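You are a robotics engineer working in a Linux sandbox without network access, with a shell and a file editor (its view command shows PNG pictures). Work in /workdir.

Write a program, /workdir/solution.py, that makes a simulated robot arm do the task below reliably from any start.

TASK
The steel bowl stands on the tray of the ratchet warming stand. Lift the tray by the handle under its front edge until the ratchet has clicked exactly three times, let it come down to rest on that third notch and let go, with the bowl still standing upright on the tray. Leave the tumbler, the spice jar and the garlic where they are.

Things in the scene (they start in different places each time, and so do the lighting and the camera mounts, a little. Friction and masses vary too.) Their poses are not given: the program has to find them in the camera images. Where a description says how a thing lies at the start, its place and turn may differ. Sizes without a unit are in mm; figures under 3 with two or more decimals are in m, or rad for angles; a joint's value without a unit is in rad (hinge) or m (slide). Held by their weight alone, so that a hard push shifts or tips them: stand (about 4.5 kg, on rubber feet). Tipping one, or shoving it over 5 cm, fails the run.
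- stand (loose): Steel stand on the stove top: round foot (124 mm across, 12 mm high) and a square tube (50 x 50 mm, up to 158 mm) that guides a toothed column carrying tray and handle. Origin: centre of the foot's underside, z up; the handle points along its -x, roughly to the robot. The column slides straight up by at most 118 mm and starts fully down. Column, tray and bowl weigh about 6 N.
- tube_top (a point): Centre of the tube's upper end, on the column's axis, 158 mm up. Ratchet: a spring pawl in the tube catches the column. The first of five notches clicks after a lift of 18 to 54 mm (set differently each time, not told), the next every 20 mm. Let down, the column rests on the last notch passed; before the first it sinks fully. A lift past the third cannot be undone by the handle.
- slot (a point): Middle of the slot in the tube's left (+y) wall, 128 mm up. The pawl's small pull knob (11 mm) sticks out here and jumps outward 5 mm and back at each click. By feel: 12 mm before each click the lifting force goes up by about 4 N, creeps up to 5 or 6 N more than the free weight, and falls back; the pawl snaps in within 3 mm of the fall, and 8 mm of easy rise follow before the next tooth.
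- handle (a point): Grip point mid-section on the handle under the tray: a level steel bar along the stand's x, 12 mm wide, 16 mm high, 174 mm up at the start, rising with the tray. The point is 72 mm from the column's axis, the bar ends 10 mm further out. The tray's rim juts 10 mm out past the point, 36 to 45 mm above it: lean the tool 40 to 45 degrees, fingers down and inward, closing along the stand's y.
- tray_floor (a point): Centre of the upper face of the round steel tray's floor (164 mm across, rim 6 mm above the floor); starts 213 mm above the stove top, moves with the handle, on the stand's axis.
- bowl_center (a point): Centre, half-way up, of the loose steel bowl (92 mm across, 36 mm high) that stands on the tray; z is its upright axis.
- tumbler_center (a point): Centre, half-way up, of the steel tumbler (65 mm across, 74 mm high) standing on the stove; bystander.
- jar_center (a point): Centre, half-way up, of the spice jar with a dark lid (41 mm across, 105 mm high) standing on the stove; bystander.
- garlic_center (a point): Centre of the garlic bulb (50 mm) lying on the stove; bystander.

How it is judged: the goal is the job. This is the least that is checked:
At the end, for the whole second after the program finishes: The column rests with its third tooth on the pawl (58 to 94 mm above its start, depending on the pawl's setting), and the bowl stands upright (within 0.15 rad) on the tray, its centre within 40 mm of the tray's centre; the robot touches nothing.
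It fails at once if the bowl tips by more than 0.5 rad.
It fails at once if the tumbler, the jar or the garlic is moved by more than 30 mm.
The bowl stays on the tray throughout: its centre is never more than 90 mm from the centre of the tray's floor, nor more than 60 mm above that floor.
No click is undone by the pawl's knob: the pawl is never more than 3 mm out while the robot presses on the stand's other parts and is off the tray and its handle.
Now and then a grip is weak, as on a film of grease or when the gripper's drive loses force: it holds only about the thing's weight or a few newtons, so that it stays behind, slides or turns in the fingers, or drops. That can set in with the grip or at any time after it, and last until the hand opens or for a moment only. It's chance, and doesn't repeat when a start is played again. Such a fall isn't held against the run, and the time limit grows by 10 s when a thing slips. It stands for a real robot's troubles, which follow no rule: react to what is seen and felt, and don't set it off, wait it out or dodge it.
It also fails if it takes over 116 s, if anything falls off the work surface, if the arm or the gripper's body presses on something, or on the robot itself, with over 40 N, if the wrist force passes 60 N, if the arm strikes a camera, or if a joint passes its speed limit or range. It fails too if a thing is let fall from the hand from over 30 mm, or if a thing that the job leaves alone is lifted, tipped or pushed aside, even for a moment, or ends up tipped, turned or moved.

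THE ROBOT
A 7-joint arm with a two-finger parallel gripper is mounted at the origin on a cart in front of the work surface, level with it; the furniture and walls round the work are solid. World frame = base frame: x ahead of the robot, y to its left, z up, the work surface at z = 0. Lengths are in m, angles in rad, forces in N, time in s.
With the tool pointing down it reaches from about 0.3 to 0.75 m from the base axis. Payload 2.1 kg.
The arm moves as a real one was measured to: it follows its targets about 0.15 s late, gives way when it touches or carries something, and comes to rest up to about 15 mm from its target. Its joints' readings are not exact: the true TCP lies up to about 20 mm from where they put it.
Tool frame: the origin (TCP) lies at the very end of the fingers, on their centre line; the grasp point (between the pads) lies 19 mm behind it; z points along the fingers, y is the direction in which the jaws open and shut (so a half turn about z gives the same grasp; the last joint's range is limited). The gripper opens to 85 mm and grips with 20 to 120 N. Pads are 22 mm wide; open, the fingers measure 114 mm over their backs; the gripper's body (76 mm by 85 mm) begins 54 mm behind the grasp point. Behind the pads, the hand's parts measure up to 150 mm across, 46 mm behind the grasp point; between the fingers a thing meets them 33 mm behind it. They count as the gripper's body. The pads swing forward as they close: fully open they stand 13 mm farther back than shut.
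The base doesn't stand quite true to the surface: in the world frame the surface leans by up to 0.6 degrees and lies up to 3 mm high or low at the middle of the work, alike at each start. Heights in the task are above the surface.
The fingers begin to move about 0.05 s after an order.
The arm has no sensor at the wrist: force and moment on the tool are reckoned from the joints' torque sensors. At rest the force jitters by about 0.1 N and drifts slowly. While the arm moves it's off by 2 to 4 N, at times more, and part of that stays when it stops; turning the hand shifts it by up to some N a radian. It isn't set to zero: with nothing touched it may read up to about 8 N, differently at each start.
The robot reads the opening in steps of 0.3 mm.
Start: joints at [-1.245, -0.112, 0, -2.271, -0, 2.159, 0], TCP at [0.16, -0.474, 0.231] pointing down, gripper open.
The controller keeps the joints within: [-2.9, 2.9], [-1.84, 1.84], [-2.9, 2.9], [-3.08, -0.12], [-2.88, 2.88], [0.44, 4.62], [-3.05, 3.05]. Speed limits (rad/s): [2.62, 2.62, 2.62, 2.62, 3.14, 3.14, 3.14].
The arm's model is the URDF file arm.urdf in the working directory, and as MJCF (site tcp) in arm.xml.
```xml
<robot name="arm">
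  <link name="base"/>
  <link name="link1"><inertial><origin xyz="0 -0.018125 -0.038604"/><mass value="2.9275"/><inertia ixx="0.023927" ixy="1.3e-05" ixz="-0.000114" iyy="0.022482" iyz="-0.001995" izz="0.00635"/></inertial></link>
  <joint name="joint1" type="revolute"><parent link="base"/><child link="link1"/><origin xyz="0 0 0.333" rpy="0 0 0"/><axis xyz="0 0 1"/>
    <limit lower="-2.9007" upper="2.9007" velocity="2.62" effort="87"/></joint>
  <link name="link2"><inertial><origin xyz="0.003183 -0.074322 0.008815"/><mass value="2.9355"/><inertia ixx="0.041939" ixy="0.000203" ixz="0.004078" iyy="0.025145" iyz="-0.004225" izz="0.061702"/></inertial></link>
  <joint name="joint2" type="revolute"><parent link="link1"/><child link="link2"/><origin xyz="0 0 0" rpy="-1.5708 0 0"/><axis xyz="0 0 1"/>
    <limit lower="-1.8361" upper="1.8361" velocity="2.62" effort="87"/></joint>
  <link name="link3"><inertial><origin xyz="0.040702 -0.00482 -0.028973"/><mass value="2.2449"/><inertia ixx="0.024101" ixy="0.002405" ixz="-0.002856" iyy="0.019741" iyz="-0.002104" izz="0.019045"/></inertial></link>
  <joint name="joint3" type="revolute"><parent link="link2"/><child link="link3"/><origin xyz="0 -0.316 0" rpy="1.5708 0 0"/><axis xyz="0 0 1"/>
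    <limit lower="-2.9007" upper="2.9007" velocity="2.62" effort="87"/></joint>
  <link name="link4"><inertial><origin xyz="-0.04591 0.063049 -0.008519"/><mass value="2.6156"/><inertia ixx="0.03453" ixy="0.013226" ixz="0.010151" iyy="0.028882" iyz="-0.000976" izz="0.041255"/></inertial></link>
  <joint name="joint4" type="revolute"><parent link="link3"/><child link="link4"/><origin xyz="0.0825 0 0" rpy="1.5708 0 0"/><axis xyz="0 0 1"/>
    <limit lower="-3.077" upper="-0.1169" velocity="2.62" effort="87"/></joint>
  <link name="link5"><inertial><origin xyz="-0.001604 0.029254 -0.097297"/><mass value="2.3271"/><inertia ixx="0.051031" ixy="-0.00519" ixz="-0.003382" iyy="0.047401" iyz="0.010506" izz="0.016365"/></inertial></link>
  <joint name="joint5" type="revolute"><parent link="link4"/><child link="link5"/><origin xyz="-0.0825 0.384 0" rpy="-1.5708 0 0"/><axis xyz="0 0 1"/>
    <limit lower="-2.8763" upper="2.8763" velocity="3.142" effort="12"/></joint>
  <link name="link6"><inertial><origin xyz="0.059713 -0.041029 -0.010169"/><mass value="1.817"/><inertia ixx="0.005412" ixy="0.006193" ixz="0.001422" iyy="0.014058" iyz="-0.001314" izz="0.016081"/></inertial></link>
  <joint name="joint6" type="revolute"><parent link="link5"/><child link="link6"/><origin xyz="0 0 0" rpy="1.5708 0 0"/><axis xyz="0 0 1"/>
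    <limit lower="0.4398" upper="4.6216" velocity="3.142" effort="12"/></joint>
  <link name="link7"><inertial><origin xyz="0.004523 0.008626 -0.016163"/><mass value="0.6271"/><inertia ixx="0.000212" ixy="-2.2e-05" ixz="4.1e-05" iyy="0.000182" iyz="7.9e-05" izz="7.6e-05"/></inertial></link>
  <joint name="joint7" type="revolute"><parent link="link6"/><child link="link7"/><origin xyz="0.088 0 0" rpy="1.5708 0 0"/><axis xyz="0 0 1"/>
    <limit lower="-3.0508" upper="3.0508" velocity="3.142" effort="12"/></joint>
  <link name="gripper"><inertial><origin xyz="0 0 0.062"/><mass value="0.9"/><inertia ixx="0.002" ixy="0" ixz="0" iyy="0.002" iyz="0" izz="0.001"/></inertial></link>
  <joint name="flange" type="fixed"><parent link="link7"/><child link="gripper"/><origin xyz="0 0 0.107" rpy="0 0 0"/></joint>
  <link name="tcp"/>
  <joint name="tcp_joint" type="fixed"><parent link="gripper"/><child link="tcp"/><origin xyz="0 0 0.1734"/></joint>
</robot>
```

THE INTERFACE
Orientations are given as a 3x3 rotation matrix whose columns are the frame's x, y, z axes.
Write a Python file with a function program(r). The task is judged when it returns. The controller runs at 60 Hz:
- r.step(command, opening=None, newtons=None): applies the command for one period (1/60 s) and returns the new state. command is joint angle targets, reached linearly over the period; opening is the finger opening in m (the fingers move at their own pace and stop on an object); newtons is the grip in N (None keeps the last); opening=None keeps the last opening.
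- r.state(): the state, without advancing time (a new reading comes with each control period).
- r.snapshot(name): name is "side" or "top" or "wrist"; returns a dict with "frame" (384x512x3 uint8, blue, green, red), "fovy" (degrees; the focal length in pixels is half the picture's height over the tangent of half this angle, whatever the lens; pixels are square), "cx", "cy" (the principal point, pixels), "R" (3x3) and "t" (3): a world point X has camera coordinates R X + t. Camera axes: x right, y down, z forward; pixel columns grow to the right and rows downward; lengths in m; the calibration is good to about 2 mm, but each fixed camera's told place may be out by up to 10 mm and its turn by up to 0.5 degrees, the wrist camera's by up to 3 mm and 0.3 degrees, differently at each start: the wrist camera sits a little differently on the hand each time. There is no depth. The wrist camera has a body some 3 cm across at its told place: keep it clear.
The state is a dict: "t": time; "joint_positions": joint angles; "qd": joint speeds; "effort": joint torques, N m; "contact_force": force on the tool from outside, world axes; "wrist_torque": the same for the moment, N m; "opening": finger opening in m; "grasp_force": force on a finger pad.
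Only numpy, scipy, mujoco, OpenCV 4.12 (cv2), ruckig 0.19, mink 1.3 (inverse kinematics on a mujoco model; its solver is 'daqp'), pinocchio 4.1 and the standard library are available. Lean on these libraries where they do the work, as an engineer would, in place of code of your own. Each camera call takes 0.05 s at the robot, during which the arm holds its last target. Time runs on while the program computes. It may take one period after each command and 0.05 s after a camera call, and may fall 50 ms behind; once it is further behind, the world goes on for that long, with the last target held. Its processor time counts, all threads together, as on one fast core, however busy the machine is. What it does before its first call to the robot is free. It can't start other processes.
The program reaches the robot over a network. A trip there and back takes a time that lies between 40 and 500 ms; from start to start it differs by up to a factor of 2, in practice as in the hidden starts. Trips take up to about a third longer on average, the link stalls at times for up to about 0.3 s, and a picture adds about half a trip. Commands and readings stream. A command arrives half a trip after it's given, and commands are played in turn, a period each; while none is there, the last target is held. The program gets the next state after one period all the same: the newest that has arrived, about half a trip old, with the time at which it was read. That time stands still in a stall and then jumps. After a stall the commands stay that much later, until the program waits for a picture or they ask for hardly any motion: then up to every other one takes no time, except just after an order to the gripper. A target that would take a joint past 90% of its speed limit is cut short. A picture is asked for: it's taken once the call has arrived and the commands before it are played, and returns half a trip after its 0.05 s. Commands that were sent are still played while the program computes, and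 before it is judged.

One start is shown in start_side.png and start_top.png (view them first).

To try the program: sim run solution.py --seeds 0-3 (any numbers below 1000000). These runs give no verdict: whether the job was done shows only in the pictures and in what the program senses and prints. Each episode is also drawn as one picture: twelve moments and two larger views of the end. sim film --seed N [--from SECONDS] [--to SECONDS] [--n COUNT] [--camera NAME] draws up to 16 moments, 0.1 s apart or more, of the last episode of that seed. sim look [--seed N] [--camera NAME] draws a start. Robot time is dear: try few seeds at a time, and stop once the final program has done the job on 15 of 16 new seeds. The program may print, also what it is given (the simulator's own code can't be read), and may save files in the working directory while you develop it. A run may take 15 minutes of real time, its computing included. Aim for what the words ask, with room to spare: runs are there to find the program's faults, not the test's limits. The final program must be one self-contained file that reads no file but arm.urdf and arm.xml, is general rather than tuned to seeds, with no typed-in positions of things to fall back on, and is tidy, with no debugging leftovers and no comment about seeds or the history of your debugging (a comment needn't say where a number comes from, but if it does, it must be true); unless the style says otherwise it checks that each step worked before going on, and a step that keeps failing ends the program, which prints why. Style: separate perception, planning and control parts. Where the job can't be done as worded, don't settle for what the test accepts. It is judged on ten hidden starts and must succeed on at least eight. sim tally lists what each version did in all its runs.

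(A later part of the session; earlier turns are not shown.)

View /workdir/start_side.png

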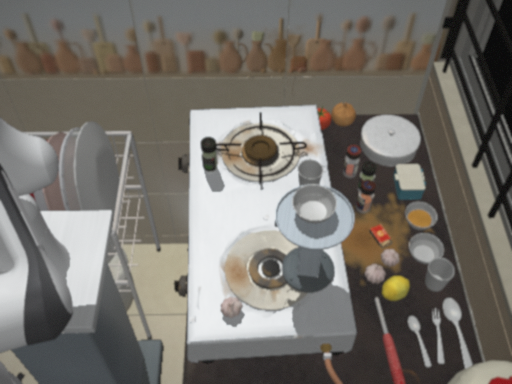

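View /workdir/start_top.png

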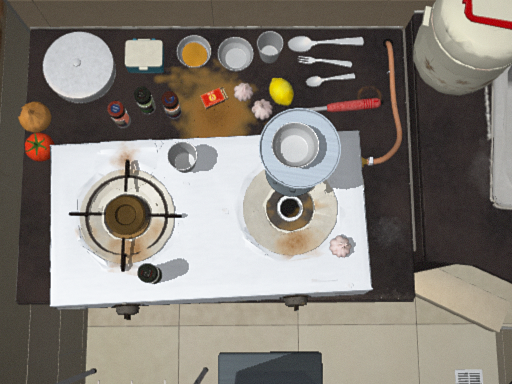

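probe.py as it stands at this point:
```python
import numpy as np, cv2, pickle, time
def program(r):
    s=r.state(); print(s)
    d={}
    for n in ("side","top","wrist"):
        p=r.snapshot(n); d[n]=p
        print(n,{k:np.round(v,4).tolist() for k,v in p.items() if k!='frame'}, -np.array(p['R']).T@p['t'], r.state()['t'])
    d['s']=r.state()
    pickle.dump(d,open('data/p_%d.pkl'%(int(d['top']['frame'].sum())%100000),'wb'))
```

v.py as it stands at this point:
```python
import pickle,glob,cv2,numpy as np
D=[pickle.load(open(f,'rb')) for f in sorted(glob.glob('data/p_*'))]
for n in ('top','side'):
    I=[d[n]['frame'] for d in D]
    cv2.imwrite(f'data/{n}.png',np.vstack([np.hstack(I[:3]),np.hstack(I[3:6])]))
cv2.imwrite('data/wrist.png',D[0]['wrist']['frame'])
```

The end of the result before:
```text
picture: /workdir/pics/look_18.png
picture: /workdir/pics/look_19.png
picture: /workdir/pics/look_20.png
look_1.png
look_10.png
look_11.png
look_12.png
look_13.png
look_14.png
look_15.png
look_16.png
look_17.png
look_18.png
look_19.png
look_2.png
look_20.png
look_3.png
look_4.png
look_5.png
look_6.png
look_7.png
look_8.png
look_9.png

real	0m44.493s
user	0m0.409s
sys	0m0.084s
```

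```bash
cd /workdir; python3 -c "
import cv2,numpy as np
I=[cv2.resize(cv2.imread(f'pics/look_{i}.png'),(512,384))[70:330,40:400] for i in range(1,21)]
cv2.imwrite('data/a.png',np.vstack([np.hstack(I[i:i+5]) for i in range(0,20,5)]))"
```

View /workdir/data/a.png

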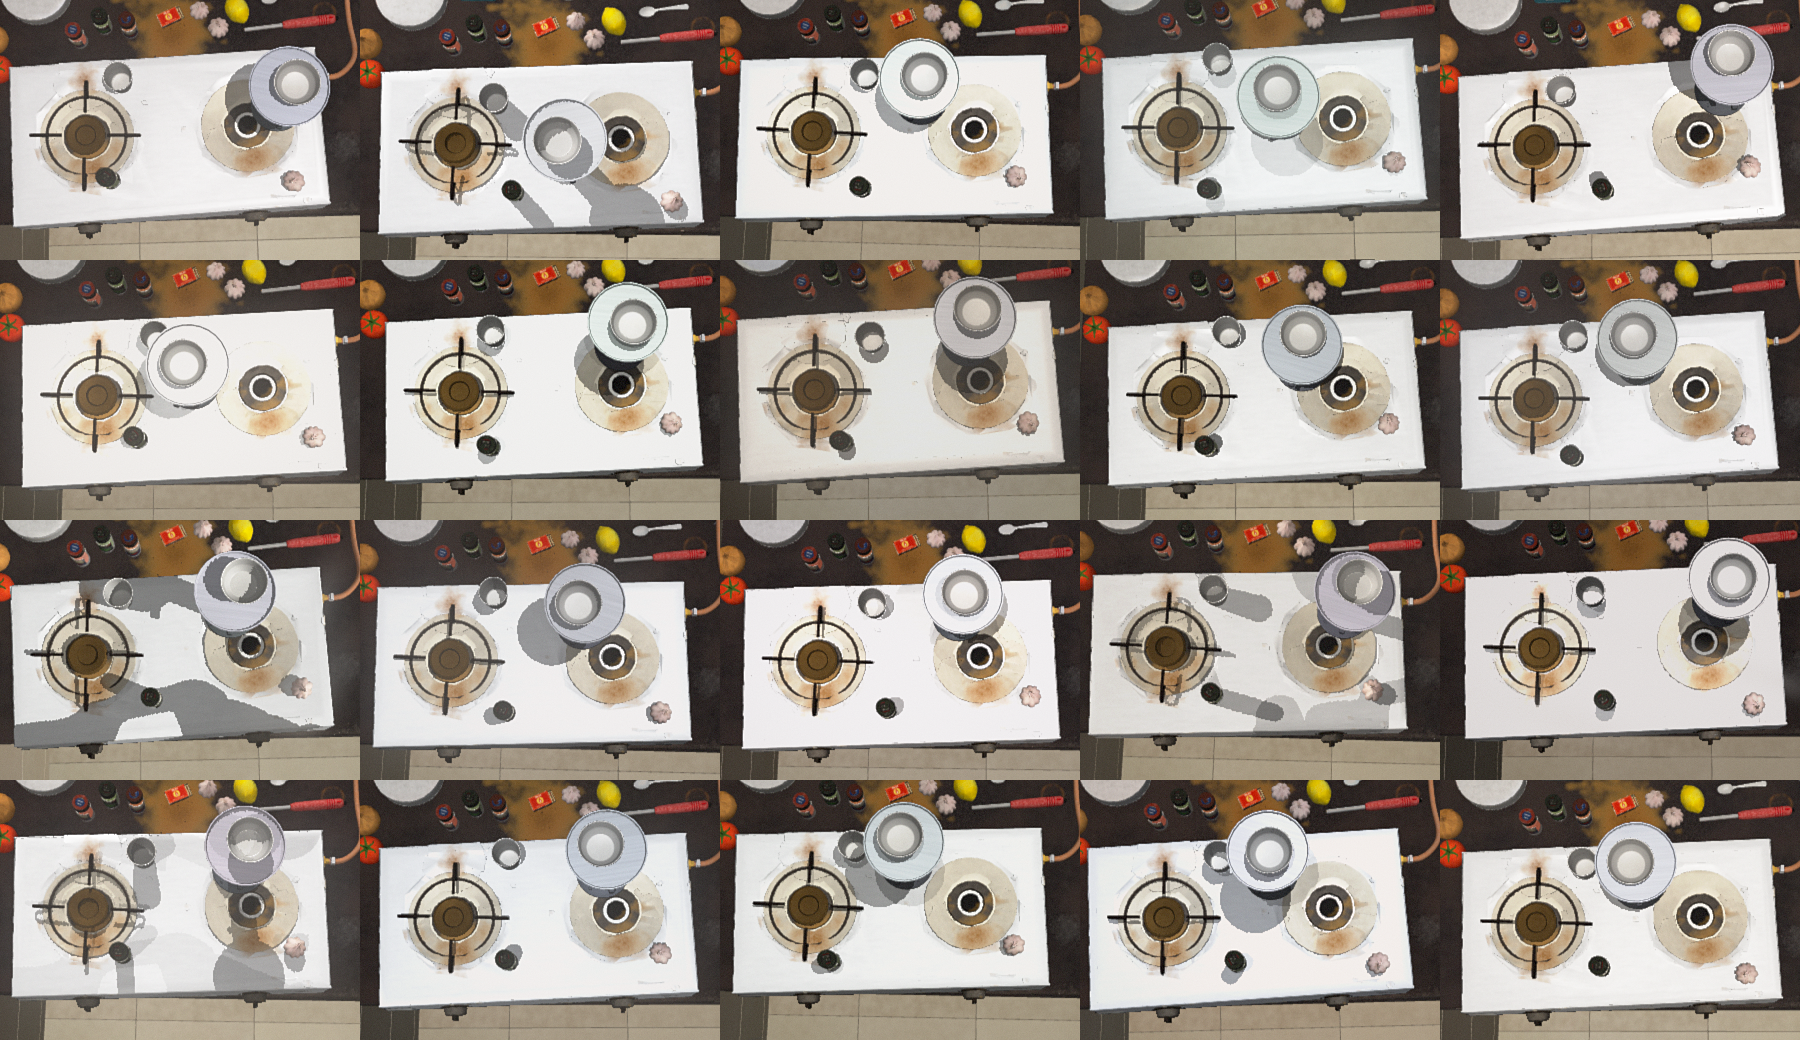

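```bash
cd /workdir; cat > probe.py <<'E'
import numpy as np, cv2, pickle, time, mujoco
from scipy.optimize import least_squares
from scipy.spatial.transform import Rotation as Ro
np.set_printoptions(suppress=True,linewidth=150,precision=4)
m=mujoco.MjModel.from_xml_path('arm.xml');dd=mujoco.MjData(m);lo,hi=m.jnt_range.T
def fk(q):
    dd.qpos[:]=q;mujoco.mj_kinematics(m,dd);return dd.site_xpos[0].copy(),dd.site_xmat[0].reshape(3,3).copy()
E
sed -n '/^def proj/,/^out=/p' t1.py >> probe.py; cat >> probe.py <<'E'
def program(r):
    d={n:r.snapshot(n) for n in ('top','side')}
    C=np.array([[x,y,.219] for x in np.arange(.3,.8,.004) for y in np.arange(-.35,.5,.004)])
    c=C[score(d['top'],C,1.).argmax()].copy();c[2]=0;print(c)
    q=r.state()['joint_positions'];d['c']=c;d['w']=[]
    az=np.arctan2(c[1],c[0])
    seed=np.array([az,-.4,0,-2.8,0,3.3,0]) if np.hypot(*c[:2])>.58 else np.array([az,-.5,-.2,-2.8,-2.5,3.2,2.3])
    for k,(back,z,lean,dy) in enumerate(((.15,.2,38,0),(.125,.175,43,0),(.125,.175,43,.25))):
        a=np.radians(lean);Rz=Ro.from_euler('z',az+dy).as_matrix()
        Rt=Rz@np.array([[np.cos(a),0,np.sin(a)],[0,-1,0],[np.sin(a),0,-np.cos(a)]]);pt=c+Rz@[-back,0,z]
        def res(q):
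            p,R=fk(q);return np.r_[(p-pt)*1000,300*Ro.from_matrix(R@Rt.T).as_rotvec(),.2*(q-seed),5*np.maximum(0,.1-np.minimum(q-lo,hi-q))]
        g=least_squares(res,seed,bounds=(lo+.04,hi-.04),max_nfev=60).x;seed=g
        n=int(60*max(1.2,abs(g-q).max()*1.7))
        for i in range(n):
            u=(i+1)/n;s=r.step(q+(g-q)*u**3*(10-15*u+6*u*u))
        q=g
        for i in range(50): s=r.step(q)
        print(g,s['joint_positions']-g,fk(s['joint_positions'])[0]-pt,s['contact_force'])
        p=r.snapshot('wrist');p['q']=r.state()['joint_positions'];d['w'].append(p)
        P,R=fk(p['q']);print(R.T@(-np.array(p['R']).T@p['t']-P))
    pickle.dump(d,open('data/w_%d.pkl'%(c[0]*1e6+c[1]*1e3),'wb'))
E
sim run probe.py --seeds 0-5; cat > v.py <<'E'
import pickle,glob,cv2,numpy as np
D=[pickle.load(open(f,'rb')) for f in sorted(glob.glob('data/w_*'))]
for k in (0,1): cv2.imwrite(f'data/a{k}.png',np.vstack([np.hstack([p['frame'] for p in d['w']]) for d in D[3*k:3*k+3]]))
E
python3 v.py
```

View /workdir/data/a0.png

View /workdir/data/a1.png

```text
seed 0: ran (11.42 s, 0.18 s of it while the program computed)
  peaks (forces smoothed over 0.04 s; joint_speed as a share of its limit): {'wrist_N': 2.35, 'joint_speed': 0.43}
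  printed:
    [ 0.628 -0.066  0.   ]
    [-0.1047 -0.3265  0.     -2.9471 -0.      3.2838 -0.    ] [-0.0157  0.0171  0.0188  0.0142  0.     -0.0202  0.022 ] [ 0.0008  0.0002 -0.006 ] [-3.0062  1.2601 -7.0785]
    [-0.0822 -0.0221 -0.1427]
    [-0.1047 -0.1092  0.     -2.9184  0.      3.5597 -0.    ] [-0.0155 -0.0089  0.0184 -0.0056 -0.     -0.0241  0.0213] [-0.0047  0.0016 -0.0042] [-2.5172  1.3818 -6.916 ]
    [-0.0822 -0.0221 -0.1426]
    [-0.3413  0.0123 -0.2155 -2.7145 -1.1804  3.6403  0.5804] [ 0.007  -0.013   0.0045 -0.0155  0.0302 -0.028  -0.0325] [-0.0027 -0.0006 -0.0034] [-1.9036  0.0203 -5.9072]
    [-0.0822 -0.0221 -0.1427]
seed 1: ran (12.46 s, 0.2 s of it while the program computed)
  peaks (forces smoothed over 0.04 s; joint_speed as a share of its limit): {'wrist_N': 1.5, 'joint_speed': 0.42}
  printed:
    [0.6  0.05 0.  ]
    [ 0.1632 -0.4116  0.119  -2.9911  0.7062  3.2625 -0.5237] [-0.0119  0.0183  0.0024  0.0118 -0.0242 -0.0197  0.0291] [ 0.0011  0.0019 -0.0058] [-0.7932 -0.5473 -1.3207]
    [-0.0822 -0.0221 -0.1427]
    [ 0.6234 -0.2056 -0.447  -2.9975  0.3162  3.5851 -0.2735] [-0.0151 -0.0061  0.0196  0.0012  0.025  -0.0282 -0.0319] [-0.0031 -0.0009 -0.0038] [-2.2935 -0.3433  1.6205]
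    [-0.0822 -0.0221 -0.1427]
    [ 0.9868 -0.4268 -1.1339 -2.9653  0.0111  3.4391 -0.5887] [-0.0095  0.0251  0.0212 -0.0065  0.0151  0.0267  0.0242] [-0.0004 -0.0032 -0.0012] [ 0.2908 -0.8052  0.8959]
    [-0.0822 -0.0221 -0.1427]
seed 2: ran (11.98 s, 0.23 s of it while the program computed)
  peaks (forces smoothed over 0.04 s; joint_speed as a share of its limit): {'wrist_N': 1.28, 'joint_speed': 0.42}
  printed:
    [0.6   0.126 0.   ]
    [ 0.2613 -0.385   0.0508 -2.9906  0.3643  3.2747 -0.2696] [-0.017   0.0187  0.0129  0.0135 -0.0233 -0.0196  0.0321] [ 0.0007  0.002  -0.006 ] [-0.0539 -0.8656 -2.5151]
    [-0.0822 -0.0221 -0.1427]
    [ 0.3489 -0.1574 -0.1217 -2.9742  0.0692  3.5695 -0.0601] [-0.0137 -0.0096  0.0206 -0.0051  0.0245 -0.025  -0.03  ] [-0.0044 -0.0023 -0.004 ] [-2.1374 -1.205  -3.5264]
    [-0.0822 -0.0221 -0.1427]
    [ 0.3802 -0.0378 -0.6464 -2.7792 -1.1607  3.635   0.5248] [-0.015  -0.016   0.0195 -0.0167  0.0269 -0.0272 -0.0356] [-0.003  -0.0031 -0.003 ] [-1.0935  0.7625 -2.6028]
    [-0.0822 -0.0221 -0.1427]
seed 3: ran (11.7 s, 0.22 s of it while the program computed)
  peaks (forces smoothed over 0.04 s; joint_speed as a share of its limit): {'wrist_N': 2.38, 'joint_speed': 0.44}
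  printed:
    [ 0.64 -0.03  0.  ]
    [-0.0469 -0.2963  0.     -2.919  -0.      3.2859 -0.    ] [-0.0159  0.0177  0.0188  0.0147 -0.     -0.02    0.0218] [ 0.001   0.0003 -0.0061] [-0.3938 -0.0888 -1.1674]
    [-0.0822 -0.0221 -0.1427]
    [-0.0469 -0.0865  0.     -2.8899  0.      3.554  -0.    ] [-0.0157 -0.0088  0.0185 -0.0057 -0.     -0.0241  0.0211] [-0.0048  0.0013 -0.0042] [-0.7893  1.4941  1.0844]
    [-0.0822 -0.0221 -0.1427]
    [-0.2962  0.0331 -0.1924 -2.6832 -1.1875  3.6354  0.6009] [ 0.0068 -0.0129  0.0045 -0.0158  0.0301 -0.028  -0.0326] [-0.0027 -0.0008 -0.0034] [0.3061 0.8138 0.7509]
    [-0.0822 -0.0221 -0.1427]
seed 4: ran (13.65 s, 0.12 s of it while the program computed)
  peaks (forces smoothed over 0.04 s; joint_speed as a share of its limit): {'wrist_N': 2.79, 'joint_speed': 0.42}
  printed:
    [0.572 0.074 0.   ]
    [-0.0874 -0.345   0.0108 -2.6597 -2.4973  3.3576  2.3477] [-0.0156  0.0233  0.0163  0.0069  0.022  -0.0138 -0.0325] [ 0.0047 -0.0007 -0.0051] [-0.4828 -1.6769 -0.5601]
    [-0.0822 -0.0221 -0.1427]
    [ 0.3748 -0.2765 -0.3626 -2.6567 -2.7764  3.1403  2.6344] [-0.0213  0.0032  0.0146 -0.0019  0.0244  0.0187 -0.0357] [-0.005   0.     -0.0029] [-1.9509 -0.5755 -0.0605]
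    [-0.0822 -0.0221 -0.1427]
    [ 1.0538 -0.4483 -1.2818 -2.5779 -2.7778  3.239   2.0762] [-0.0166  0.0174  0.0208 -0.0124  0.0123 -0.0254  0.0202] [ 0.0005 -0.0023 -0.004 ] [-1.8105 -1.1209  0.6935]
    [-0.0822 -0.0221 -0.1427]
seed 5: ran (14.14 s, 0.16 s of it while the program computed)
  peaks (forces smoothed over 0.04 s; joint_speed as a share of its limit): {'wrist_N': 1.47, 'joint_speed': 0.42}
  printed:
    [0.504 0.102 0.   ]
    [-0.0364 -0.5588 -0.0117 -2.8314 -2.5523  3.4057  2.3693] [-0.0152  0.0243  0.0168  0.0059  0.0222 -0.0146 -0.0316] [ 0.0044 -0.0009 -0.0045] [-0.3056 -5.9546 -2.1943]
    [-0.0822 -0.0221 -0.1427]
    [ 0.3063 -0.4848 -0.2987 -2.8546 -2.7003  3.1578  2.4903] [-0.0208  0.0061  0.0147  0.0046  0.0224  0.0245 -0.034 ] [-0.0034  0.0005 -0.0013] [-3.3506 -6.4408 -1.1952]
    [-0.0822 -0.0221 -0.1426]
    [ 0.7609 -0.5499 -1.043  -2.7586 -2.7776  3.2621  1.9925] [-0.0146  0.014   0.0202 -0.0113  0.013  -0.0252  0.0181] [ 0.0006 -0.0018 -0.0046] [-3.099  -6.951  -2.7202]
    [-0.0822 -0.0221 -0.1427]
seed 0 drawn, picture: /workdir/pics/film_12_0.png
seed 1 drawn, picture: /workdir/pics/film_12_1.png
seed 2 drawn, picture: /workdir/pics/film_12_2.png
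seed 3 drawn, picture: /workdir/pics/film_12_3.png
seed 4 drawn, picture: /workdir/pics/film_12_4.png
seed 5 drawn, picture: /workdir/pics/film_12_5.png
6 run
```

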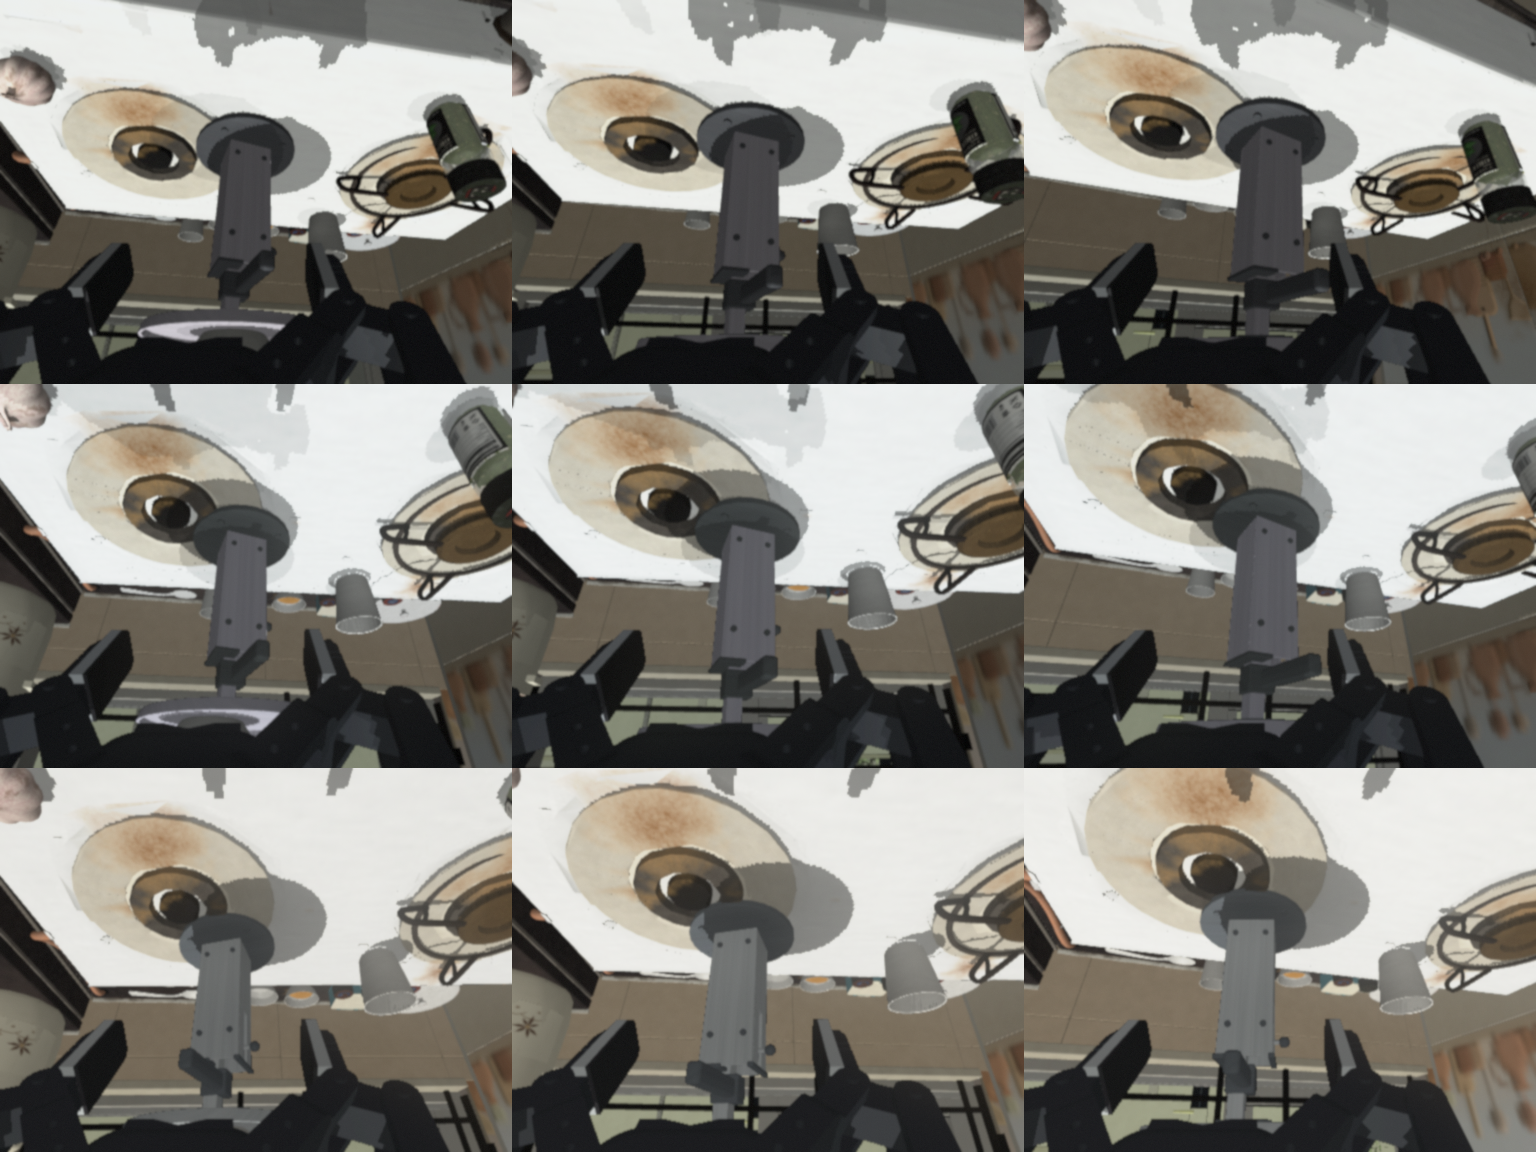

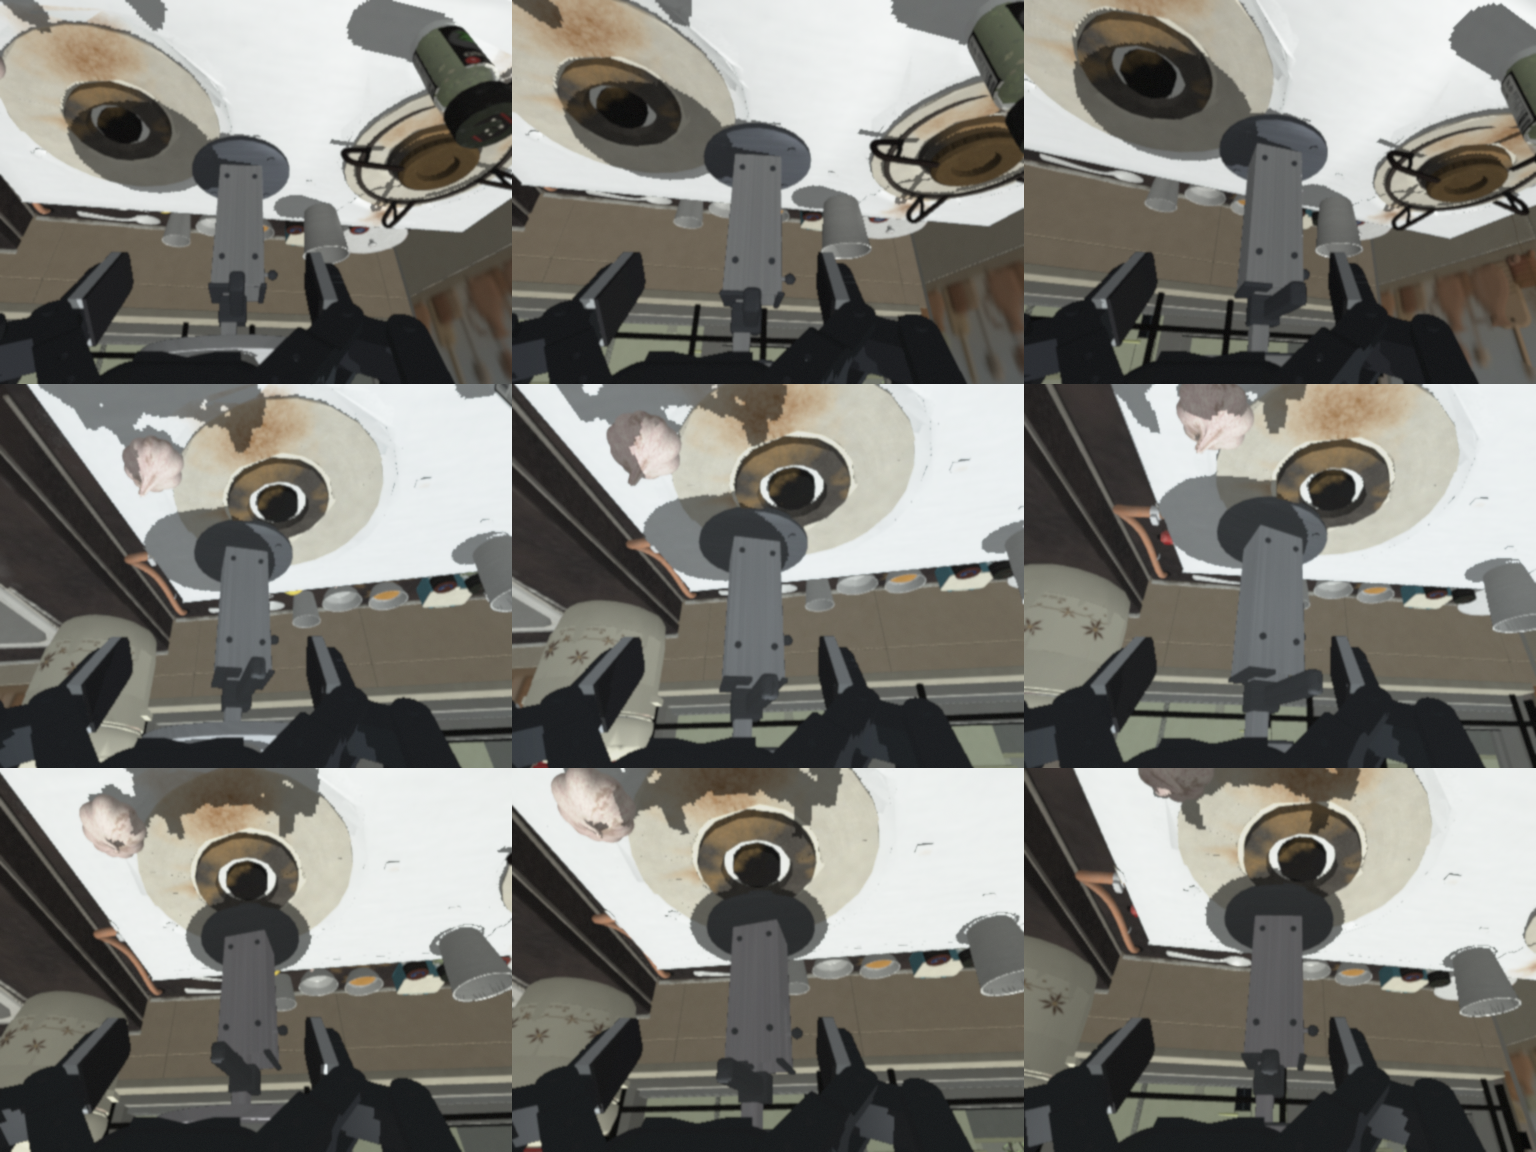

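```bash
cd /workdir; cat > v.py <<'E'
import pickle,glob,cv2,numpy as np
D=[pickle.load(open(f,'rb')) for f in sorted(glob.glob('data/w_*'))]
G=lambda I:(255*np.clip(I/170,0,1)**.7).astype(np.uint8)
I=[cv2.resize(G(D[i]['w'][k]['frame'][100:360,165:285])[::-1,::-1],None,fx=4,fy=4,interpolation=cv2.INTER_CUBIC) for i,k in((1,2),(2,1),(2,2),(3,1))]
cv2.imwrite('data/a0.png',np.hstack(I))
I=[cv2.resize(G(D[i]['w'][1]['frame'][230:350,50:370]),None,fx=3,fy=3,interpolation=cv2.INTER_CUBIC) for i in range(6)]
cv2.imwrite('data/a1.png',np.vstack([np.hstack(I[i:i+2]) for i in(0,2,4)]))
E
python3 v.py
```

View /workdir/data/a0.png

View /workdir/data/a1.png

View /workdir/pics/film_12_5.png

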